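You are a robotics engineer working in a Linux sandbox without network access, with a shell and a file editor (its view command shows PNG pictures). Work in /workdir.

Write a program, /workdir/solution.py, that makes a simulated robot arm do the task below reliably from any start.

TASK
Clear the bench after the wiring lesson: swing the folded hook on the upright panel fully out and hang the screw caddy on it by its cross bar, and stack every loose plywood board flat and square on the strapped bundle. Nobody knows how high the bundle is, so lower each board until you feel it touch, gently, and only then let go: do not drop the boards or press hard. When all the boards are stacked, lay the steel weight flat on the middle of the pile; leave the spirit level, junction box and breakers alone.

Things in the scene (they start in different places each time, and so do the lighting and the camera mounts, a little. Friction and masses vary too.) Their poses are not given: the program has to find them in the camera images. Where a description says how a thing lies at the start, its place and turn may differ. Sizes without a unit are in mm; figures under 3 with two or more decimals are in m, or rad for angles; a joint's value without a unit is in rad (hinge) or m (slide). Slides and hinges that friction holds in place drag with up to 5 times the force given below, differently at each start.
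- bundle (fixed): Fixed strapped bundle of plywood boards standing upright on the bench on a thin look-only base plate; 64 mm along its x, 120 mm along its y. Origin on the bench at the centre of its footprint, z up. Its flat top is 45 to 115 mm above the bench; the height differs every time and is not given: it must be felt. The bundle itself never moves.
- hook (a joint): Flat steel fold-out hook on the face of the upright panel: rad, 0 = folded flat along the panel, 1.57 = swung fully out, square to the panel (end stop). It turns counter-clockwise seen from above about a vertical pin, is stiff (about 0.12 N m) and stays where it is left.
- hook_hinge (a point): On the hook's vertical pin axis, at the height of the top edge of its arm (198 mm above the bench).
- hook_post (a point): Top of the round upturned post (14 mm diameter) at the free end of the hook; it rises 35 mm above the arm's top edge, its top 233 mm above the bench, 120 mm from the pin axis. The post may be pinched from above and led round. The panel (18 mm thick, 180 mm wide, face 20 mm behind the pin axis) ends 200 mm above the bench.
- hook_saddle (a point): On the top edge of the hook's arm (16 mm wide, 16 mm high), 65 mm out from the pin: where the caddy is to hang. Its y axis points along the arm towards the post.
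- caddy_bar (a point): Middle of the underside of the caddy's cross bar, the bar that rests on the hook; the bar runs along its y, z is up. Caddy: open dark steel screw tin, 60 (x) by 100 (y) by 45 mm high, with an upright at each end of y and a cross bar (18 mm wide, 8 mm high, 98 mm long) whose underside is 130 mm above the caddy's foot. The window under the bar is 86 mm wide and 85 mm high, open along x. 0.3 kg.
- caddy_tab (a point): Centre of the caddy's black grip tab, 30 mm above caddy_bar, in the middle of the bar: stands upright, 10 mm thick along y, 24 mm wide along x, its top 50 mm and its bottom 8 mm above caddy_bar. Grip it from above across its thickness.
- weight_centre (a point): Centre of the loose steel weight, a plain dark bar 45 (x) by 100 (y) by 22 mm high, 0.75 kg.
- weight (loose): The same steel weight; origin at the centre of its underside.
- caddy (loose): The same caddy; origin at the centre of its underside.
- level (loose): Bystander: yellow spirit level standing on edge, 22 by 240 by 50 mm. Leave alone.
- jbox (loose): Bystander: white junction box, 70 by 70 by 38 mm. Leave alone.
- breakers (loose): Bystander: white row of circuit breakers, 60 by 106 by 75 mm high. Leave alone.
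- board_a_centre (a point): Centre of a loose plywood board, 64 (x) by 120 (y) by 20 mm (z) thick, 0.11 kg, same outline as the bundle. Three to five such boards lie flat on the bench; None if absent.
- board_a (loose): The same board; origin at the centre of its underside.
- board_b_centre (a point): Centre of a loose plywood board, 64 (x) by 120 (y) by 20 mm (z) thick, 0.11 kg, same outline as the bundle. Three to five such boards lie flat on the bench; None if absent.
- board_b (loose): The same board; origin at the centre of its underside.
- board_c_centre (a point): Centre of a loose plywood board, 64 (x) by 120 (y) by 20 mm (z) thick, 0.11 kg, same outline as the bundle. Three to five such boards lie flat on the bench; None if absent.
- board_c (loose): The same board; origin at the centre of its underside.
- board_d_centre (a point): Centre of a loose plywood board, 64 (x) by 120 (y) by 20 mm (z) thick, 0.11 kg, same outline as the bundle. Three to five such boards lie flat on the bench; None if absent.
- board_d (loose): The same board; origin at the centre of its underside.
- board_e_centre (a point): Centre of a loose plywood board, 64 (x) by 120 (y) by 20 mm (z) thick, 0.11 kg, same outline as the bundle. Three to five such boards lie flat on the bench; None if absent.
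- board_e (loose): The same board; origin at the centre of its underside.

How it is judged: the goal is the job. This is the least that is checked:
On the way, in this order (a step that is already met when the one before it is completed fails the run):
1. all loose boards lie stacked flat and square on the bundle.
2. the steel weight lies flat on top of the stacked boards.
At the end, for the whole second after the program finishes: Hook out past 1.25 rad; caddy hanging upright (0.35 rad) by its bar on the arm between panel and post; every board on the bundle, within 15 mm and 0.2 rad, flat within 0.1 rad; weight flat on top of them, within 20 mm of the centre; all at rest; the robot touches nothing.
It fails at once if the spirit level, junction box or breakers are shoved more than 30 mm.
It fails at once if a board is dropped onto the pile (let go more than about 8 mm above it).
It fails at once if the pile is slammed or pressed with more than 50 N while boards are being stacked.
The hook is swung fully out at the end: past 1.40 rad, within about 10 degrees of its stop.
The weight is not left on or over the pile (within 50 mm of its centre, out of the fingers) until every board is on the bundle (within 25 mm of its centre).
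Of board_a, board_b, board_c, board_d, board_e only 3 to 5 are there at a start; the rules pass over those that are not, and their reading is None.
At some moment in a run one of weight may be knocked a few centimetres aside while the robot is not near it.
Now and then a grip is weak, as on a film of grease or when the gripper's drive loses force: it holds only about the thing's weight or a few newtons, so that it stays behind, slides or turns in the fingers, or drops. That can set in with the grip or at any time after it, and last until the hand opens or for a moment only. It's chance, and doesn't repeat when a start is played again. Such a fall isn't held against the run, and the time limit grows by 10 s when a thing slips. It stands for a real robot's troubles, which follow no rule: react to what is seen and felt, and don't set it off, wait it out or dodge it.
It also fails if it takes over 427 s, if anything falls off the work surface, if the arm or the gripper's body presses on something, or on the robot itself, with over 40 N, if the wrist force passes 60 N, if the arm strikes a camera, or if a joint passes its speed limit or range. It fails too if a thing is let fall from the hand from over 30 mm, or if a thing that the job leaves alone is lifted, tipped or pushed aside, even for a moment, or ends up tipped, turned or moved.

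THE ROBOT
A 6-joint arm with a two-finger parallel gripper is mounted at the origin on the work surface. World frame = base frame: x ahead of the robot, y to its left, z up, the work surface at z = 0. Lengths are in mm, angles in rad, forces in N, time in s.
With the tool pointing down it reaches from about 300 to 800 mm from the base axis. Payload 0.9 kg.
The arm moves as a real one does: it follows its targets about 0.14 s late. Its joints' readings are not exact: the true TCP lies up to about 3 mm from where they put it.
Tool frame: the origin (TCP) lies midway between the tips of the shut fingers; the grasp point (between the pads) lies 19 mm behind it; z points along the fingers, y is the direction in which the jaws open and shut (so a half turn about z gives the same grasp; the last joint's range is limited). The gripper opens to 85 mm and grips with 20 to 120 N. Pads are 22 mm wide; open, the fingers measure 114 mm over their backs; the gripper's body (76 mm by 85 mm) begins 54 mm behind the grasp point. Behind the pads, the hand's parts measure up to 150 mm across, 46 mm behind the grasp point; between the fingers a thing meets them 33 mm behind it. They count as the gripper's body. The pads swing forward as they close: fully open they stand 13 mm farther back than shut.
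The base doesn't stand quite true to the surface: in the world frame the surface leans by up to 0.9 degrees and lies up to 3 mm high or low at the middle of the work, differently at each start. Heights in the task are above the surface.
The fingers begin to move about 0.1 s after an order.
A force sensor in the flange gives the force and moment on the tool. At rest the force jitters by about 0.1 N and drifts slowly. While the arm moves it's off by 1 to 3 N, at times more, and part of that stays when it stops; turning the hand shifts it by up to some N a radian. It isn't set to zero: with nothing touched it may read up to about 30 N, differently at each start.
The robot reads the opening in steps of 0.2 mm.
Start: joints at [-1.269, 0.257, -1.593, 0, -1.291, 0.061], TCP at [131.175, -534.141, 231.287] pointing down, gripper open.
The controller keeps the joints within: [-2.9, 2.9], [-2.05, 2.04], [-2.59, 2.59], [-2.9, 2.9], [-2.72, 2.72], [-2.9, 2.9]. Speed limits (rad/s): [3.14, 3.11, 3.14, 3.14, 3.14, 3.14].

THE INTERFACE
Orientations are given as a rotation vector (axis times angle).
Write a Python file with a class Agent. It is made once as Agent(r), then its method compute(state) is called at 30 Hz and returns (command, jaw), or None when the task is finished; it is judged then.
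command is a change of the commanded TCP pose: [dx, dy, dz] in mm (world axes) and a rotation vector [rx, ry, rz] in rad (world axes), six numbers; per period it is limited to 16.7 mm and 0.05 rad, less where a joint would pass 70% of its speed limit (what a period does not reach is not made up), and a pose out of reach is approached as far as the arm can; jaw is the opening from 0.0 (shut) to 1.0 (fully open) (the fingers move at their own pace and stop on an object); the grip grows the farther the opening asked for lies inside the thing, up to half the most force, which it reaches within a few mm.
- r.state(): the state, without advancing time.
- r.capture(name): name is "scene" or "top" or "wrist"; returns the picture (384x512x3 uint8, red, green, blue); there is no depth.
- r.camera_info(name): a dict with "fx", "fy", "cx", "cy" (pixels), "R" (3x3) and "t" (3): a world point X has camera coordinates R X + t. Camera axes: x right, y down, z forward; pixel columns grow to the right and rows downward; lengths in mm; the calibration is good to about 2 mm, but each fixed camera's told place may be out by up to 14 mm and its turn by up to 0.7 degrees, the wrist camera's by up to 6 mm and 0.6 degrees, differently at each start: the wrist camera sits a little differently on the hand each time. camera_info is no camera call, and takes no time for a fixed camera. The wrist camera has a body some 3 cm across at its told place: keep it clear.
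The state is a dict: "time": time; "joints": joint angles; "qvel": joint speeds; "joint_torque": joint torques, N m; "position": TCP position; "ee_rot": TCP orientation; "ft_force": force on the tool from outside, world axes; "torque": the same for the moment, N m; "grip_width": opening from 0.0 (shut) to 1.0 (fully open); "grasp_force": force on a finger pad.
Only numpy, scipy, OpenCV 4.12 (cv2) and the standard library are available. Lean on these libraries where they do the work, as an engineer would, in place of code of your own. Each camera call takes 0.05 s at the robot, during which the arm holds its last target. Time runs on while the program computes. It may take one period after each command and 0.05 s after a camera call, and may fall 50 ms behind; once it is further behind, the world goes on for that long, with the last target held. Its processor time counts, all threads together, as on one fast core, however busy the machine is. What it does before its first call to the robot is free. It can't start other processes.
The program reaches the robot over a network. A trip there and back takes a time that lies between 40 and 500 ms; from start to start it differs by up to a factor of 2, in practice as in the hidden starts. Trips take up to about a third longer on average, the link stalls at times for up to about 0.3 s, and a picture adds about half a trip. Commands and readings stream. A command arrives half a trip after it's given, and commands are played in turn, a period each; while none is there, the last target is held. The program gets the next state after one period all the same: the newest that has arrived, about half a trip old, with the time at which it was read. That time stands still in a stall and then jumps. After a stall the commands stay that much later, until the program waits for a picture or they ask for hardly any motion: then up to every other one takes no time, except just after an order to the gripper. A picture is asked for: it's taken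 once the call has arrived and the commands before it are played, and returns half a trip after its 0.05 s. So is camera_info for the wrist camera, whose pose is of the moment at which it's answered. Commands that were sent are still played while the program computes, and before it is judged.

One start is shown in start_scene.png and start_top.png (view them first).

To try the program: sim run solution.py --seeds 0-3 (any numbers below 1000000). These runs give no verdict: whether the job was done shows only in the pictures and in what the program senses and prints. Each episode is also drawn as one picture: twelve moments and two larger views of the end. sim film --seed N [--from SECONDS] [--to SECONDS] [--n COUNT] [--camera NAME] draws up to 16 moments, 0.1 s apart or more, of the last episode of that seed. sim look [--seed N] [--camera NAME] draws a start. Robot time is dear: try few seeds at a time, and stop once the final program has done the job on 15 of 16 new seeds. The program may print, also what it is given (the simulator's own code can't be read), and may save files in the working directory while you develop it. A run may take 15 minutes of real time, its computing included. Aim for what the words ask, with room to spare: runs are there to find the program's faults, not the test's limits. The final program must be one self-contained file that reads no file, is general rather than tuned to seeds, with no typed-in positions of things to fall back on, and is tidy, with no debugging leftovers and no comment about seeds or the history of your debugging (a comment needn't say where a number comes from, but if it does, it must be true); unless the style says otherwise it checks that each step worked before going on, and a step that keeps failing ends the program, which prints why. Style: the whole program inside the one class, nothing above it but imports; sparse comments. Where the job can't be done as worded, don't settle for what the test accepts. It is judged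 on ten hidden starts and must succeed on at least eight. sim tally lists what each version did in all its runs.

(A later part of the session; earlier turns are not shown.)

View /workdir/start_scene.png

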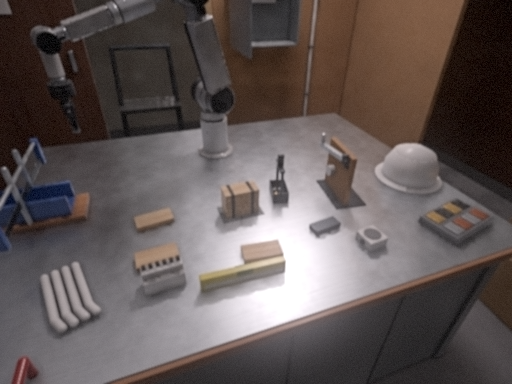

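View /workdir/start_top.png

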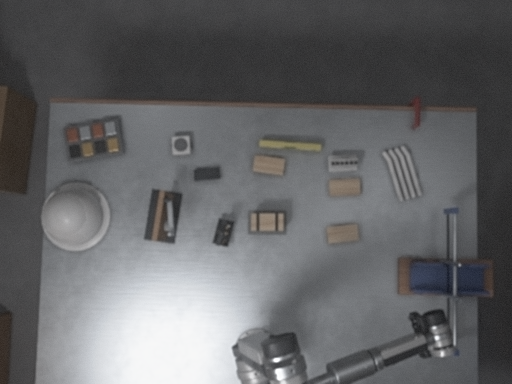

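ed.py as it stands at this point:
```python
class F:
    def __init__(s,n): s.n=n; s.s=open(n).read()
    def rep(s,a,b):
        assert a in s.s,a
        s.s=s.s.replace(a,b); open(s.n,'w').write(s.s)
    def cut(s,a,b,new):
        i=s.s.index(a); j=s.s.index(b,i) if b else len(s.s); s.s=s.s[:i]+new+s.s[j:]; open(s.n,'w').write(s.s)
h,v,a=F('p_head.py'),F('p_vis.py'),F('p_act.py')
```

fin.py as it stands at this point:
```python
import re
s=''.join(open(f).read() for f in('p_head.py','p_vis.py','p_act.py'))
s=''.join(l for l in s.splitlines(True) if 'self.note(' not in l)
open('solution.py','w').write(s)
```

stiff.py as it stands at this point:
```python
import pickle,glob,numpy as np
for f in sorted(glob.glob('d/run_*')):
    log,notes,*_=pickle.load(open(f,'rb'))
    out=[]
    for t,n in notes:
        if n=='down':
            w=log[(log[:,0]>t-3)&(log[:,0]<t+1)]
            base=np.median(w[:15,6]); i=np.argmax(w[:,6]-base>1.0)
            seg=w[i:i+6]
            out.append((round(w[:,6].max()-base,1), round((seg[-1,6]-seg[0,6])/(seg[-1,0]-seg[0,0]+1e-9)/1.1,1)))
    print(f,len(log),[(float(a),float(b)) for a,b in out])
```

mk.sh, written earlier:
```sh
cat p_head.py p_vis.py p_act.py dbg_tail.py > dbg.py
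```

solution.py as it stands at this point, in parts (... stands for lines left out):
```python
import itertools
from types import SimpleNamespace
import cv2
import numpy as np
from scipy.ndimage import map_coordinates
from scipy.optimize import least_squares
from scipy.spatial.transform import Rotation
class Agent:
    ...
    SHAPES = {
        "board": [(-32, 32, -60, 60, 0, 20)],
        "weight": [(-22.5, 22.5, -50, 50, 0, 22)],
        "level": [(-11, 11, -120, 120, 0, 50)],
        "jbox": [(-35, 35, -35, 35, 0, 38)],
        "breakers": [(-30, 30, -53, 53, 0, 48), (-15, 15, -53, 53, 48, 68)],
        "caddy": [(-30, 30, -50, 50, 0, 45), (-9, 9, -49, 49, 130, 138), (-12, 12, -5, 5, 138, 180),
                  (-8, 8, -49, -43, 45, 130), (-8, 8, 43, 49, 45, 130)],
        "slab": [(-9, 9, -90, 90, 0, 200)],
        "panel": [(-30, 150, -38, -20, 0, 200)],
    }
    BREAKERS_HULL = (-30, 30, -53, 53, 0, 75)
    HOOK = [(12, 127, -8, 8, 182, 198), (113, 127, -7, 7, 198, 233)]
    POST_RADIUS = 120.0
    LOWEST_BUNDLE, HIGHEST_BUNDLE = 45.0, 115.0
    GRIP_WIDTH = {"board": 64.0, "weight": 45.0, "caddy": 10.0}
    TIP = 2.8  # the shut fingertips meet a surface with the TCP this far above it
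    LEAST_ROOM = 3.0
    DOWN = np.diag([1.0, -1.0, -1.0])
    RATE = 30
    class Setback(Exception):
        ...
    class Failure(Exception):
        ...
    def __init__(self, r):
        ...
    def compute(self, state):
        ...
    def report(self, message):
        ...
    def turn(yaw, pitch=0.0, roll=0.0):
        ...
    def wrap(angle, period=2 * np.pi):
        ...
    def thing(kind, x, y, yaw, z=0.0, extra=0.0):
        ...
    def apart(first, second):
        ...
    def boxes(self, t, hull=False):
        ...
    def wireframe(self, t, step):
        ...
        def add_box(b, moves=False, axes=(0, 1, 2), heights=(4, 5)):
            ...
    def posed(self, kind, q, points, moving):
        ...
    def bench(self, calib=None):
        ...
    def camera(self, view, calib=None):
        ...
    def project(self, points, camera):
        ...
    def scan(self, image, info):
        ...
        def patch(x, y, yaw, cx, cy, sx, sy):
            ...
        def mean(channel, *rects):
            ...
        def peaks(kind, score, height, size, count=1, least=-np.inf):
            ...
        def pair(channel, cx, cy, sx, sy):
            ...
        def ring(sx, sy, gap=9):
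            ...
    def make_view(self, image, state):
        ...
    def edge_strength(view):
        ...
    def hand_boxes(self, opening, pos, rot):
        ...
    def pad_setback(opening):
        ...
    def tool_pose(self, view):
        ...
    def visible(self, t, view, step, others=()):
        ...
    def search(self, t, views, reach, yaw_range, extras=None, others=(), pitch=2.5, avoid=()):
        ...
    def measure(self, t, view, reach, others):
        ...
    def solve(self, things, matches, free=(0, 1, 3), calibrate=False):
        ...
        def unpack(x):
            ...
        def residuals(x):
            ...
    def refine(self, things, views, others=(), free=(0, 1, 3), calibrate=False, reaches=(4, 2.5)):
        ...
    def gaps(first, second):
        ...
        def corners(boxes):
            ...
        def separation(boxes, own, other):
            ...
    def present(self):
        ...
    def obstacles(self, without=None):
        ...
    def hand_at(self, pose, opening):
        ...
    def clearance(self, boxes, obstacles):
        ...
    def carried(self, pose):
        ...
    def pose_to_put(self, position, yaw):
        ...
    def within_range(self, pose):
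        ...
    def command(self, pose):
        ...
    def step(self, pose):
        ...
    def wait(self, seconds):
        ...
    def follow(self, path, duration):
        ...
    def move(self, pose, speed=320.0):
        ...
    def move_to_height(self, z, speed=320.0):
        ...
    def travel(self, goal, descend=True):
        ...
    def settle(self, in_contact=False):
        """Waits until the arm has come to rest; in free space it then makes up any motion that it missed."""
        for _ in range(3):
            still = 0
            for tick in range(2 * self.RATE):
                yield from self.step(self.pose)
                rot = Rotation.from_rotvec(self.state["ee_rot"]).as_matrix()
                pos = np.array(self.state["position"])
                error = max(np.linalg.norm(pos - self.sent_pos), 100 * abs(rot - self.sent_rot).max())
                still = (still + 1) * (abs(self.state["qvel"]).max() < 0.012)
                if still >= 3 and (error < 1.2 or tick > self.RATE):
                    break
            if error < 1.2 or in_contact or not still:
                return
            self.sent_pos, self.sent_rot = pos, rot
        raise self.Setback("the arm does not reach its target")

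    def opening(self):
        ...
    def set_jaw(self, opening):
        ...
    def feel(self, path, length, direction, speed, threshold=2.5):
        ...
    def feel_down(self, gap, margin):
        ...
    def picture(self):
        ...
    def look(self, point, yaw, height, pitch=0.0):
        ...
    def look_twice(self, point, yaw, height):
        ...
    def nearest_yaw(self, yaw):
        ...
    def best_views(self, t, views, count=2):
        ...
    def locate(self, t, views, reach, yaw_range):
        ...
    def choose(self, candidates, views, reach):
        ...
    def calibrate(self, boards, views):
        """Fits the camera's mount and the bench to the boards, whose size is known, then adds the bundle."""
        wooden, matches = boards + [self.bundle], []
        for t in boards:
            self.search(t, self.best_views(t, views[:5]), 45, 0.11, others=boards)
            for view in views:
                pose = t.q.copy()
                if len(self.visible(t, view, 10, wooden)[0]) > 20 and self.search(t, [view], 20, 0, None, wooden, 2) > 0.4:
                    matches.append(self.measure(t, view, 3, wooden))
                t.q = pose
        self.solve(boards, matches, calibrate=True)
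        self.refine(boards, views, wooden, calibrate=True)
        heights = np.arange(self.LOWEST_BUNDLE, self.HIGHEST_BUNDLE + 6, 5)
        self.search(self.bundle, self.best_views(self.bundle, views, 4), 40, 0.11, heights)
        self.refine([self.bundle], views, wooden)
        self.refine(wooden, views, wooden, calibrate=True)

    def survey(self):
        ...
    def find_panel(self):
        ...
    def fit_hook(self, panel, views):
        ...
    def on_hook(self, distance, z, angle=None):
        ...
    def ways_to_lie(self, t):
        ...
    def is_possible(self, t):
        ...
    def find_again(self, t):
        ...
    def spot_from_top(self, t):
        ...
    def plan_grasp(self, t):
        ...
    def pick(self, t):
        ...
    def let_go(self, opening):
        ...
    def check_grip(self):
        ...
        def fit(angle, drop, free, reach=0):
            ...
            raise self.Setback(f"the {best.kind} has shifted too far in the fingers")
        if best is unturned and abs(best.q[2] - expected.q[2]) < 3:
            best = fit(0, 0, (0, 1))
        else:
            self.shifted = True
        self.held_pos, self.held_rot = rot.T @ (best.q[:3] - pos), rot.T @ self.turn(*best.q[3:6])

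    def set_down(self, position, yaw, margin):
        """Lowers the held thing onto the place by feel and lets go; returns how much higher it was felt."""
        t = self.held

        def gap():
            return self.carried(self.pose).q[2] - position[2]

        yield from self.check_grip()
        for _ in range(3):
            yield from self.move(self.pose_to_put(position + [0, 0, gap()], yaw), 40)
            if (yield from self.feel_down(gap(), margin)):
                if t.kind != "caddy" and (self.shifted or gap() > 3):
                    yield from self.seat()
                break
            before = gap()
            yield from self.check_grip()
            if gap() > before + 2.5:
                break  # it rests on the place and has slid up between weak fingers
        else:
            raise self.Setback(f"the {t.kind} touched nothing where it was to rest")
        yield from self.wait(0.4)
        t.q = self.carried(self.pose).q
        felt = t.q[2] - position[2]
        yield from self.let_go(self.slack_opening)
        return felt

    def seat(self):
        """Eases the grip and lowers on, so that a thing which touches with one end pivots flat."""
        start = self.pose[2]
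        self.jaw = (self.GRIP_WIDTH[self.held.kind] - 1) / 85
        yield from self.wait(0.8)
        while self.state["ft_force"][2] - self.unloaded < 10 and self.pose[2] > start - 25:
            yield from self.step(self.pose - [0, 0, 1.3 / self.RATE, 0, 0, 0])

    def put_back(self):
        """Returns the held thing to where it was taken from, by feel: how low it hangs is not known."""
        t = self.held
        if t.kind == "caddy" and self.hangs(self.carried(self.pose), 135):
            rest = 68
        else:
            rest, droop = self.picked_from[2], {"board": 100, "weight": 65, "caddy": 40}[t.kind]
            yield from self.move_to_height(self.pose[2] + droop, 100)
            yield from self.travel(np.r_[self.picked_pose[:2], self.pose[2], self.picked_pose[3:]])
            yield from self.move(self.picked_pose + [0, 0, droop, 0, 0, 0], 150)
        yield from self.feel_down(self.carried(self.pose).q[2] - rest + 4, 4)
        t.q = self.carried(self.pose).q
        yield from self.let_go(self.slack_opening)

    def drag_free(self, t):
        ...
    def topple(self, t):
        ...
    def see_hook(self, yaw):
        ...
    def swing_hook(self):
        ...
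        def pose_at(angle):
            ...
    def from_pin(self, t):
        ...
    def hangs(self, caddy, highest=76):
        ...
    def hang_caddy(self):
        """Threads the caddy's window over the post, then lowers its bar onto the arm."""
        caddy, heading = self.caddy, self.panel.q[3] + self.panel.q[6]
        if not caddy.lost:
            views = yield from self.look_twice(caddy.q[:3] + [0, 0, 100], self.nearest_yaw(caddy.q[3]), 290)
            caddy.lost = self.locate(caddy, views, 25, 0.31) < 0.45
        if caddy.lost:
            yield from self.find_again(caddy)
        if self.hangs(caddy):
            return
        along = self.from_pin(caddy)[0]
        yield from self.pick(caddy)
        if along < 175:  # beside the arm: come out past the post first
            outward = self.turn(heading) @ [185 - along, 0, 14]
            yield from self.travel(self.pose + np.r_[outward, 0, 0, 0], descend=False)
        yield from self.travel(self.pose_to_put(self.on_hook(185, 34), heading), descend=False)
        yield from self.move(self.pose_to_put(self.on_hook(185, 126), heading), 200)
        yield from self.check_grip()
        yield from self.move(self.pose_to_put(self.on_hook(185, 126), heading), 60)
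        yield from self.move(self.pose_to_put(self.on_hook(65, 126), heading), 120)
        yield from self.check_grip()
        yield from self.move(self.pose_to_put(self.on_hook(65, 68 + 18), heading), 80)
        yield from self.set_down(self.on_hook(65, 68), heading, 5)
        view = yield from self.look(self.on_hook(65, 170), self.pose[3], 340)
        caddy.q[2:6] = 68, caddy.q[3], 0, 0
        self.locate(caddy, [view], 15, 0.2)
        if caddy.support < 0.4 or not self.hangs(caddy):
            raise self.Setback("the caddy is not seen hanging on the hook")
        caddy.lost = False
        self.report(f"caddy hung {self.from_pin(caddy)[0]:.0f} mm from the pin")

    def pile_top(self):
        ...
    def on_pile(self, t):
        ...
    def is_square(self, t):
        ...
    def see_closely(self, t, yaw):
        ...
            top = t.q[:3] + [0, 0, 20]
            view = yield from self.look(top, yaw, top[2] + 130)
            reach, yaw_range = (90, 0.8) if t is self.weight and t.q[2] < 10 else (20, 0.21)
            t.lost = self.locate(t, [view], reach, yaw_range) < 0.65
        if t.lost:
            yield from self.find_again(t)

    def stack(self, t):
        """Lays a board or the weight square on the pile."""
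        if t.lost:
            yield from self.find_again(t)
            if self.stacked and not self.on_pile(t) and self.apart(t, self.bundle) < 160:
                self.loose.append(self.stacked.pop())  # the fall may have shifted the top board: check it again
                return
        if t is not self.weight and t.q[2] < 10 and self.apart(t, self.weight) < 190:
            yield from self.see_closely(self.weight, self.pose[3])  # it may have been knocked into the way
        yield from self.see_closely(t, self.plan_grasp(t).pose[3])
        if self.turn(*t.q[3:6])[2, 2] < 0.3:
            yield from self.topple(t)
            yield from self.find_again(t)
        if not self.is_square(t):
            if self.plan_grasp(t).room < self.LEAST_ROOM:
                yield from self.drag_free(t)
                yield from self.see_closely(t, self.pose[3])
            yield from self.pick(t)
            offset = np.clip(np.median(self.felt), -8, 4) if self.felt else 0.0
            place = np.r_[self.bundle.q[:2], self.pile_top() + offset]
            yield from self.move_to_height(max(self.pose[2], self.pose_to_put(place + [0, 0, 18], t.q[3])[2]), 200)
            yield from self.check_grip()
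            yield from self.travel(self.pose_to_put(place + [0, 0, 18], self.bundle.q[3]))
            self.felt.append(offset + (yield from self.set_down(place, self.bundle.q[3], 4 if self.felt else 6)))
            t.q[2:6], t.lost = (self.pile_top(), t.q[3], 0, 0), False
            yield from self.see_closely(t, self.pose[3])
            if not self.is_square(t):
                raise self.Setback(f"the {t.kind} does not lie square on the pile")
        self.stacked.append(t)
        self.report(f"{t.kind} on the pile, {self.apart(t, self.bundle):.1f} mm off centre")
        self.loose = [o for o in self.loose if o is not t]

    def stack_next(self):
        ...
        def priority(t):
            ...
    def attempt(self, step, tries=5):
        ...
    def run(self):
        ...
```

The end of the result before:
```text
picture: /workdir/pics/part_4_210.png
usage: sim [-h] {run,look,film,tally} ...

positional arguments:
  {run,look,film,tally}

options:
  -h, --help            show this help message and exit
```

```bash
cd /workdir && cat > e.py <<'E'
from ed import *
a.rep('''                if len(self.visible(t, view, 10, wooden)[0]) > 20 and self.search(t, [view], 20, 0, None, wooden, 2) > 0.4:
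''','''                in_view = len(self.visible(t, view, 10, wooden)[0]) > 20
                if in_view and self.search(t, [view], 20, 0, None, wooden, 2.0) > 0.4:
''')
a.rep("self.best_views(self.bundle, views, 4), 40","self.best_views(self.bundle, views[2:], 4), 40")
a.rep('''    def set_down(self, position, yaw, margin):
        """Lowers the held thing onto the place by feel and lets go; returns how much higher it was felt."""''',
'''    def set_down(self, position, yaw, margin, lowest):
        """Lowers the held thing onto the place by feel, down to the height `lowest` if need be, and lets go.
        Returns how much higher than expected the place was felt."""''')
a.cut('''        for _ in range(3):
            yield from self.move(self.pose_to_put(position + [0, 0, gap()]''','''            before = gap()''','''        while position[2] + gap() > lowest:
            yield from self.move(self.pose_to_put(position + [0, 0, gap()], yaw), 40)
            if (yield from self.feel_down(gap(), margin)):
                doubtful = t.kind != "caddy" and (self.shifted or gap() > 3)
                if not doubtful or (yield from self.seat()) or gap() < 0:
                    break
''')
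a.cut('''    def seat(self):''','''    def put_back''','''    def seat(self):
        """Eases the grip and lowers on, so that a thing which touches with one end pivots flat.
        Returns whether it is then felt to be borne."""
        start, firm = self.pose[2], self.jaw
        self.jaw = (self.GRIP_WIDTH[self.held.kind] - 1) / 85
        yield from self.wait(0.8)
        while self.pose[2] > start - 25:
            if self.state["ft_force"][2] - self.unloaded > 10:
                self.note('seated', start - self.pose[2])
                return True
            yield from self.step(self.pose - [0, 0, 1.3 / self.RATE, 0, 0, 0])
        self.jaw = firm
        return False

''')
a.rep("self.set_down(self.on_hook(65, 68), heading, 5)","self.set_down(self.on_hook(65, 68), heading, 5, 54)")
a.cut('''            offset = np.clip(np.median(self.felt)''','''            yield from self.see_closely(t, self.pose[3])
            if not self.is_square''','''            yield from self.lay_on_pile(t)
''')
a.rep('''    def stack(self, t):''','''    def lay_on_pile(self, t):
        """Until the pile has been felt, its height as seen only tells where to go slowest."""
        offset = np.clip(np.median(self.felt), -8, 4) if self.felt else 0.0
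        place, yaw = np.r_[self.bundle.q[:2], self.pile_top() + offset], self.bundle.q[3]
        lowest, highest = (place[2], place[2]) if self.felt else (self.LOWEST_BUNDLE, self.HIGHEST_BUNDLE)
        above = np.r_[place[:2], max(place[2], highest) + 18]
        yield from self.move_to_height(max(self.pose[2], self.pose_to_put(above, t.q[3])[2]), 200)
        yield from self.check_grip()
        yield from self.travel(self.pose_to_put(above, yaw))
        felt = offset + (yield from self.set_down(place, yaw, 4 if self.felt else 6, lowest - 11))
        if abs(felt) > 8 and not self.shifted:
            self.bundle.q[6] += felt
            for board in self.stacked:
                board.q[2] += felt
            felt = 0.0
        self.felt.append(felt)
        t.q[2:6], t.lost = (self.pile_top(), t.q[3], 0, 0), False

    def stack(self, t):''')
E
python3 e.py; python3 fin.py; sh mk.sh; OMP_NUM_THREADS=1 python3 cal.py | cut -c1-70 | awk 'NR%3==1'; awk 'length>120' solution.py; echo 150 > d/tmax; sim run dbg.py --seeds 210
```

```text
24728 3 1.9 h 50.0 -> 50.2 dxy [-0.04  0.06] sup 0.85 [0.92 0.84 0.81]
25030 3 1.9 h 50.0 -> 50.2 dxy [-0.04  0.06] sup 0.85 [0.92 0.84 0.81]
25240 3 2.0 h 111.0 -> 111.0 dxy [ 0.21 -0.06] sup 0.93 [0.93 0.84 0.7
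25416 3 1.9 h 110.7 -> 110.8 dxy [0.35 0.05] sup 0.91 [0.94 0.77 0.76]
25553 3 1.9 h 104.3 -> 104.1 dxy [-0.04  0.01] sup 0.92 [0.87 0.84 0.8
25987 3 1.9 h 61.6 -> 61.5 dxy [ 0.07 -0.17] sup 0.85 [0.9  0.88 0.86]
26153 3 2.0 h 85.1 -> 85.4 dxy [-0.02 -0.02] sup 0.86 [0.94 0.78 0.76]
26270 3 1.8 h 71.3 -> 72.0 dxy [ 0.17 -0.08] sup 0.90 [0.87 0.76 0.72]
26402 3 1.9 h 94.1 -> 94.6 dxy [0.16 0.03] sup 0.87 [0.86 0.83 0.79] d
26517 3 1.9 h 94.1 -> 94.5 dxy [0.16 0.04] sup 0.87 [0.86 0.83 0.79] d
26695 3 1.9 h 94.1 -> 94.6 dxy [0.18 0.03] sup 0.87 [0.86 0.82 0.79] d
27440 3 1.8 h 52.7 -> 53.0 dxy [0.03 0.15] sup 0.91 [0.87 0.78 0.77] d
27505 3 1.9 h 94.1 -> 119.4 dxy [ 0.27 -0.63] sup 0.81 [0.87 0.79 0.74
27544 3 1.9 h 107.7 -> 107.3 dxy [0.24 0.07] sup 0.92 [0.95 0.91 0.83]
27584 3 1.9 h 108.9 -> 109.3 dxy [0.01 0.06] sup 0.89 [0.81 0.79 0.75]
27792 3 1.8 h 116.2 -> 118.4 dxy [ 0.05 -0.24] sup 0.81 [0.86 0.85 0.8
seed 210: ran (151.59 s, 8.34 s of it while the program computed)
  peaks (forces smoothed over 0.04 s; joint_speed as a share of its limit): {'wrist_N': 26.46, 'joint_speed': 0.6}
  printed:
    [23.9] survey [ 6.31 -3.45  3.26 -0.39 -0.01  0.16 -2.27 -0.4   0.36] [498.48  -2.76   0.     0.06   0.     0.   117.48] bundle:0.80 board:0.85 board:0.85 board:0.84 board:0.76 weight:1.00 caddy:0.60 level:0.68 breakers:0.57 jbox:0.77
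    [32.9] sides 0.992 [np.float64(0.8), np.float64(0.175)]
    [44.6] stop 1.587
    [49.5] hook [602.62 371.04   0.     3.26   0.     0.     1.57] 0.65
    49 s: hook out at 1.57 rad
    [53.4] caddy [372.3  206.55   0.     1.84   0.     0.     0.  ] 0.82
    [58.6] light 9.47 44.231 112.754 30.0 [0. 0.]
    [62.9] grip caddy 0.818 123.911 0.818 [ 0.82 -0.31  0.36  0.    0.    0.    0.  ]
    [65.5] grip caddy 0.828 114.964 0.828 [0.13 0.06 0.2  0.   0.   0.   0.  ]
    [67.3] grip caddy 0.817 110.236 0.817 [-0.07  0.03  0.12  0.    0.    0.    0.  ]
    [77.2] down caddy -0.383
    [80.0] hung [0.27 0.23 0.  ] 0.878
    80 s: caddy hung 65 mm from the pin
    [83.0] see weight [627.62 148.79   0.     2.95   0.     0.     0.  ] 0.882 off [129.15 151.56   2.89]
    [85.3] see board [672.01  20.07   0.     0.03   0.     0.     0.  ] 0.957 off [173.53  22.83  -0.03]
    [90.1] light 63.021 30.255 24.151 84.0 [0. 0.]
    [92.1] grip board 1.0 48.46 1.0 [ 0.97 -0.03 -0.54  0.    0.    0.    0.  ]
    [94.5] grip board 1.0 48.939 1.0 [ 0.07  0.17 -0.34  0.    0.    0.    0.  ]
    [104.2] down board 0.666
    [107.0] see board [498.69  -3.56 117.48   0.07   0.     0.     0.  ] 0.979 off [ 0.21 -0.8   0.  ]
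    107 s: board on the pile, 0.8 mm off centre
    [109.3] see board [ 594.34 -150.45    0.      0.06    0.      0.      0.  ] 0.989 off [  95.86 -147.69   -0.  ]
    [114.1] light 63.021 29.957 16.922 84.0 [0. 0.]
    [116.2] grip board 0.96 47.583 0.96 [ 1.12  0.45 -0.85  0.    0.    0.    0.  ]
    [118.4] grip board 1.0 49.207 1.0 [ 0.09  0.13 -0.33  0.    0.    0.    0.  ]
    [127.1] down board 0.296
    [130.0] see board [498.83  -3.2  137.48   0.07   0.     0.     0.  ] 1.0 off [ 0.35 -0.44  0.  ]
    130 s: board on the pile, 0.6 mm off centre
    [133.2] see board [ 446.76 -313.63    0.      3.03    0.      0.      0.  ] 0.989 off [ -51.72 -310.87    2.97]
    [137.8] light 63.021 29.416 60.424 84.0 [0. 0.]
    [140.1] grip board 1.0 43.632 1.0 [ 1.22 -0.16 -1.95  0.    0.    0.    0.  ]
    [142.7] grip board 1.0 46.657 1.0 [-0.11 -0.09 -1.79  0.    0.    0.    0.  ]
    d/run_1799228247.pk
seed 210 drawn, picture: /workdir/pics/film_38_210.png
1 run
```

```bash
cd /workdir && for e in 25 -25; do cat dbg.py > test.py; cat >> test.py <<E

Dbg = Agent
class Agent(Dbg):
    def run(s):
        yield from s.attempt(s.survey, 2)
        yield from s.attempt(s.find_panel)
        print('seen', s.bundle.q[6]); s.bundle.q[6] += $e
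        for _ in range(2):
            yield from s.attempt(s.stack_next); print('height', s.bundle.q[6], s.felt)
E
echo 424 > d/tmax; sim run test.py --seeds $([ $e = 25 ] && echo 39 || echo 204) | grep -v "see \|light"; python3 stiff.py | tail -1; done
```

```text
seed 39: ran (117.47 s, 7.02 s of it while the program computed)
  peaks (forces smoothed over 0.04 s; joint_speed as a share of its limit): {'wrist_N': 22.45, 'joint_speed': 0.63}
  printed:
    [31.5] sides 0.971 [np.float64(0.925), np.float64(0.2)]
    seen 85.2933473301915
    [46.0] grip board 0.96 45.989 0.96 [0.01 0.21 0.05 0.   0.   0.   0.  ]
    [48.3] grip board 1.0 42.898 1.0 [ 0.    0.05 -0.15  0.    0.    0.    0.  ]
    [65.3] unsure -6.0
    [65.4] grip board 1.0 43.384 1.0 [-0.1   0.02  0.14  0.    0.    0.    0.  ]
    [72.2] unsure -12.0
    [72.3] grip board 1.0 31.738 1.0 [-0.06 -0.04  0.21  0.    0.    0.    0.  ]
    [79.2] unsure -18.0
    [79.3] grip board 1.0 33.775 1.0 [-0.02 -0.03  0.2   0.    0.    0.    0.  ]
    [86.0] unsure -24.0
    [86.1] grip board 0.789 24.839 0.789 [ 0.06 -0.01  1.91  0.    0.    0.    0.  ]
    [89.9] down board -26.677
    93 s: board on the pile, 0.5 mm off centre
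    height 83.61678168229783 [0.0]
    [101.9] grip board 0.98 45.755 0.98 [-0.06  0.15 -1.66  0.    0.    0.    0.  ]
    [104.4] grip board 0.98 45.126 0.98 [ 0.03  0.05 -1.57  0.    0.    0.    0.  ]
    [112.7] down board 0.81
    116 s: board on the pile, 0.8 mm off centre
    height 83.61678168229783 [0.0, np.float64(0.8098709202011776)]
    d/run_1799228345.pk
seed 39 drawn, picture: /workdir/pics/film_39_39.png
1 run
d/run_1799228345.pk 2932 [(8.3, 15.4), (3.5, 5.4)]
seed 204: ran (87.72 s, 6.8 s of it while the program computed)
  peaks (forces smoothed over 0.04 s; joint_speed as a share of its limit): {'wrist_N': 27.05, 'joint_speed': 0.59}
  printed:
    [35.2] sides 0.987 [np.float64(0.575), np.float64(0.125)]
    seen 119.27925233306851
    [48.2] grip board 0.896 38.246 0.896 [-0.57  0.44 -0.06  0.    0.    0.    0.  ]
    [51.1] grip board 1.0 47.104 1.0 [-0.08 -0.12  0.05  0.    0.    0.    0.  ]
    [57.4] seated 0.0
    [57.8] down board 23.671
    61 s: board on the pile, 1.2 mm off centre
    height 117.94986109544287 [0.0]
    [70.9] grip board 0.9 43.391 0.9 [-0.58  0.21 -0.07  0.    0.    0.    0.  ]
    [73.7] grip board 0.92 42.935 0.92 [-0.08 -0.09 -0.28  0.    0.    0.    0.  ]
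    [82.5] down board 0.297
    86 s: board on the pile, 0.8 mm off centre
    height 117.94986109544287 [0.0, np.float64(0.29653835630350045)]
    d/run_1799228415.pk
seed 204 drawn, picture: /workdir/pics/film_40_204.png
1 run
d/run_1799228415.pk 2039 [(17.4, 34.3), (8.1, 10.1)]
```

```bash
cd /workdir && python3 fin.py && md5sum solution.py && sim run solution.py --seeds 220-223
```

```text
65b3265c3ae214ab1f3ecd9cd2a89234  solution.py
seed 220: ran (217.55 s, 15.8 s of it while the program computed)
  peaks (forces smoothed over 0.04 s; joint_speed as a share of its limit): {'wrist_N': 28.31, 'joint_speed': 0.59}
  printed:
    53 s: hook out at 1.56 rad
    85 s: caddy hung 64 mm from the pin
    136 s: board on the pile, 0.2 mm off centre
    160 s: board on the pile, 0.2 mm off centre
    185 s: board on the pile, 0.2 mm off centre
    216 s: weight on the pile, 5.9 mm off centre
    216 s: done: hook out, caddy hung, 3 boards and the weight stacked
seed 221: ran (212.42 s, 8.78 s of it while the program computed)
  peaks (forces smoothed over 0.04 s; joint_speed as a share of its limit): {'wrist_N': 22.54, 'joint_speed': 0.6}
  printed:
    50 s: hook out at 1.57 rad
    76 s: caddy hung 65 mm from the pin
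    116 s: board on the pile, 0.5 mm off centre
    139 s: board on the pile, 0.6 mm off centre
    162 s: board on the pile, 0.4 mm off centre
    186 s: board on the pile, 0.5 mm off centre
    211 s: weight on the pile, 0.6 mm off centre
    211 s: done: hook out, caddy hung, 4 boards and the weight stacked
seed 222: ran (261.82 s, 11.22 s of it while the program computed)
  peaks (forces smoothed over 0.04 s; joint_speed as a share of its limit): {'wrist_N': 25.67, 'joint_speed': 0.6}
  printed:
    52 s: hook out at 1.58 rad
    83 s: caddy hung 64 mm from the pin
    112 s: board on the pile, 0.1 mm off centre
    137 s: board on the pile, 0.3 mm off centre
    145 s: the board slipped out of the fingers
    172 s: board on the pile, 0.2 mm off centre
    198 s: board on the pile, 0.1 mm off centre
    207 s: the board slipped out of the fingers
    235 s: board on the pile, 0.2 mm off centre
    260 s: weight on the pile, 0.4 mm off centre
    260 s: done: hook out, caddy hung, 5 boards and the weight stacked
seed 223: ran (192.76 s, 8.18 s of it while the program computed)
  peaks (forces smoothed over 0.04 s; joint_speed as a share of its limit): {'wrist_N': 27.77, 'joint_speed': 0.6}
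  printed:
    52 s: hook out at 1.57 rad
    83 s: caddy hung 64 mm from the pin
    117 s: board on the pile, 0.3 mm off centre
    141 s: board on the pile, 0.6 mm off centre
    166 s: board on the pile, 0.3 mm off centre
    191 s: weight on the pile, 0.8 mm off centre
    191 s: done: hook out, caddy hung, 3 boards and the weight stacked
seed 220 drawn, picture: /workdir/pics/film_44_220.png
seed 221 drawn, picture: /workdir/pics/film_44_221.png
seed 222 drawn, picture: /workdir/pics/film_44_222.png
seed 223 drawn, picture: /workdir/pics/film_44_223.png
4 run
```

View /workdir/pics/film_44_220.png

```bash
cd /workdir && cat > ends.py <<'E'
import sys,cv2,glob,numpy as np,os
o=[]
for s in sys.argv[1:]:
    f=max(glob.glob(f'pics/film_*_{s}.png'),key=os.path.getmtime); im=cv2.imread(f)
    r=np.hstack([cv2.resize(im[450:675,900:],(600,450),interpolation=cv2.INTER_CUBIC),im[675:]]); cv2.putText(r,s,(200,40),0,1,(0,255,0),2); o.append(r)
cv2.imwrite('m.png',np.vstack(o))
E
python3 ends.py 220 221 222 223
```

View /workdir/m.png

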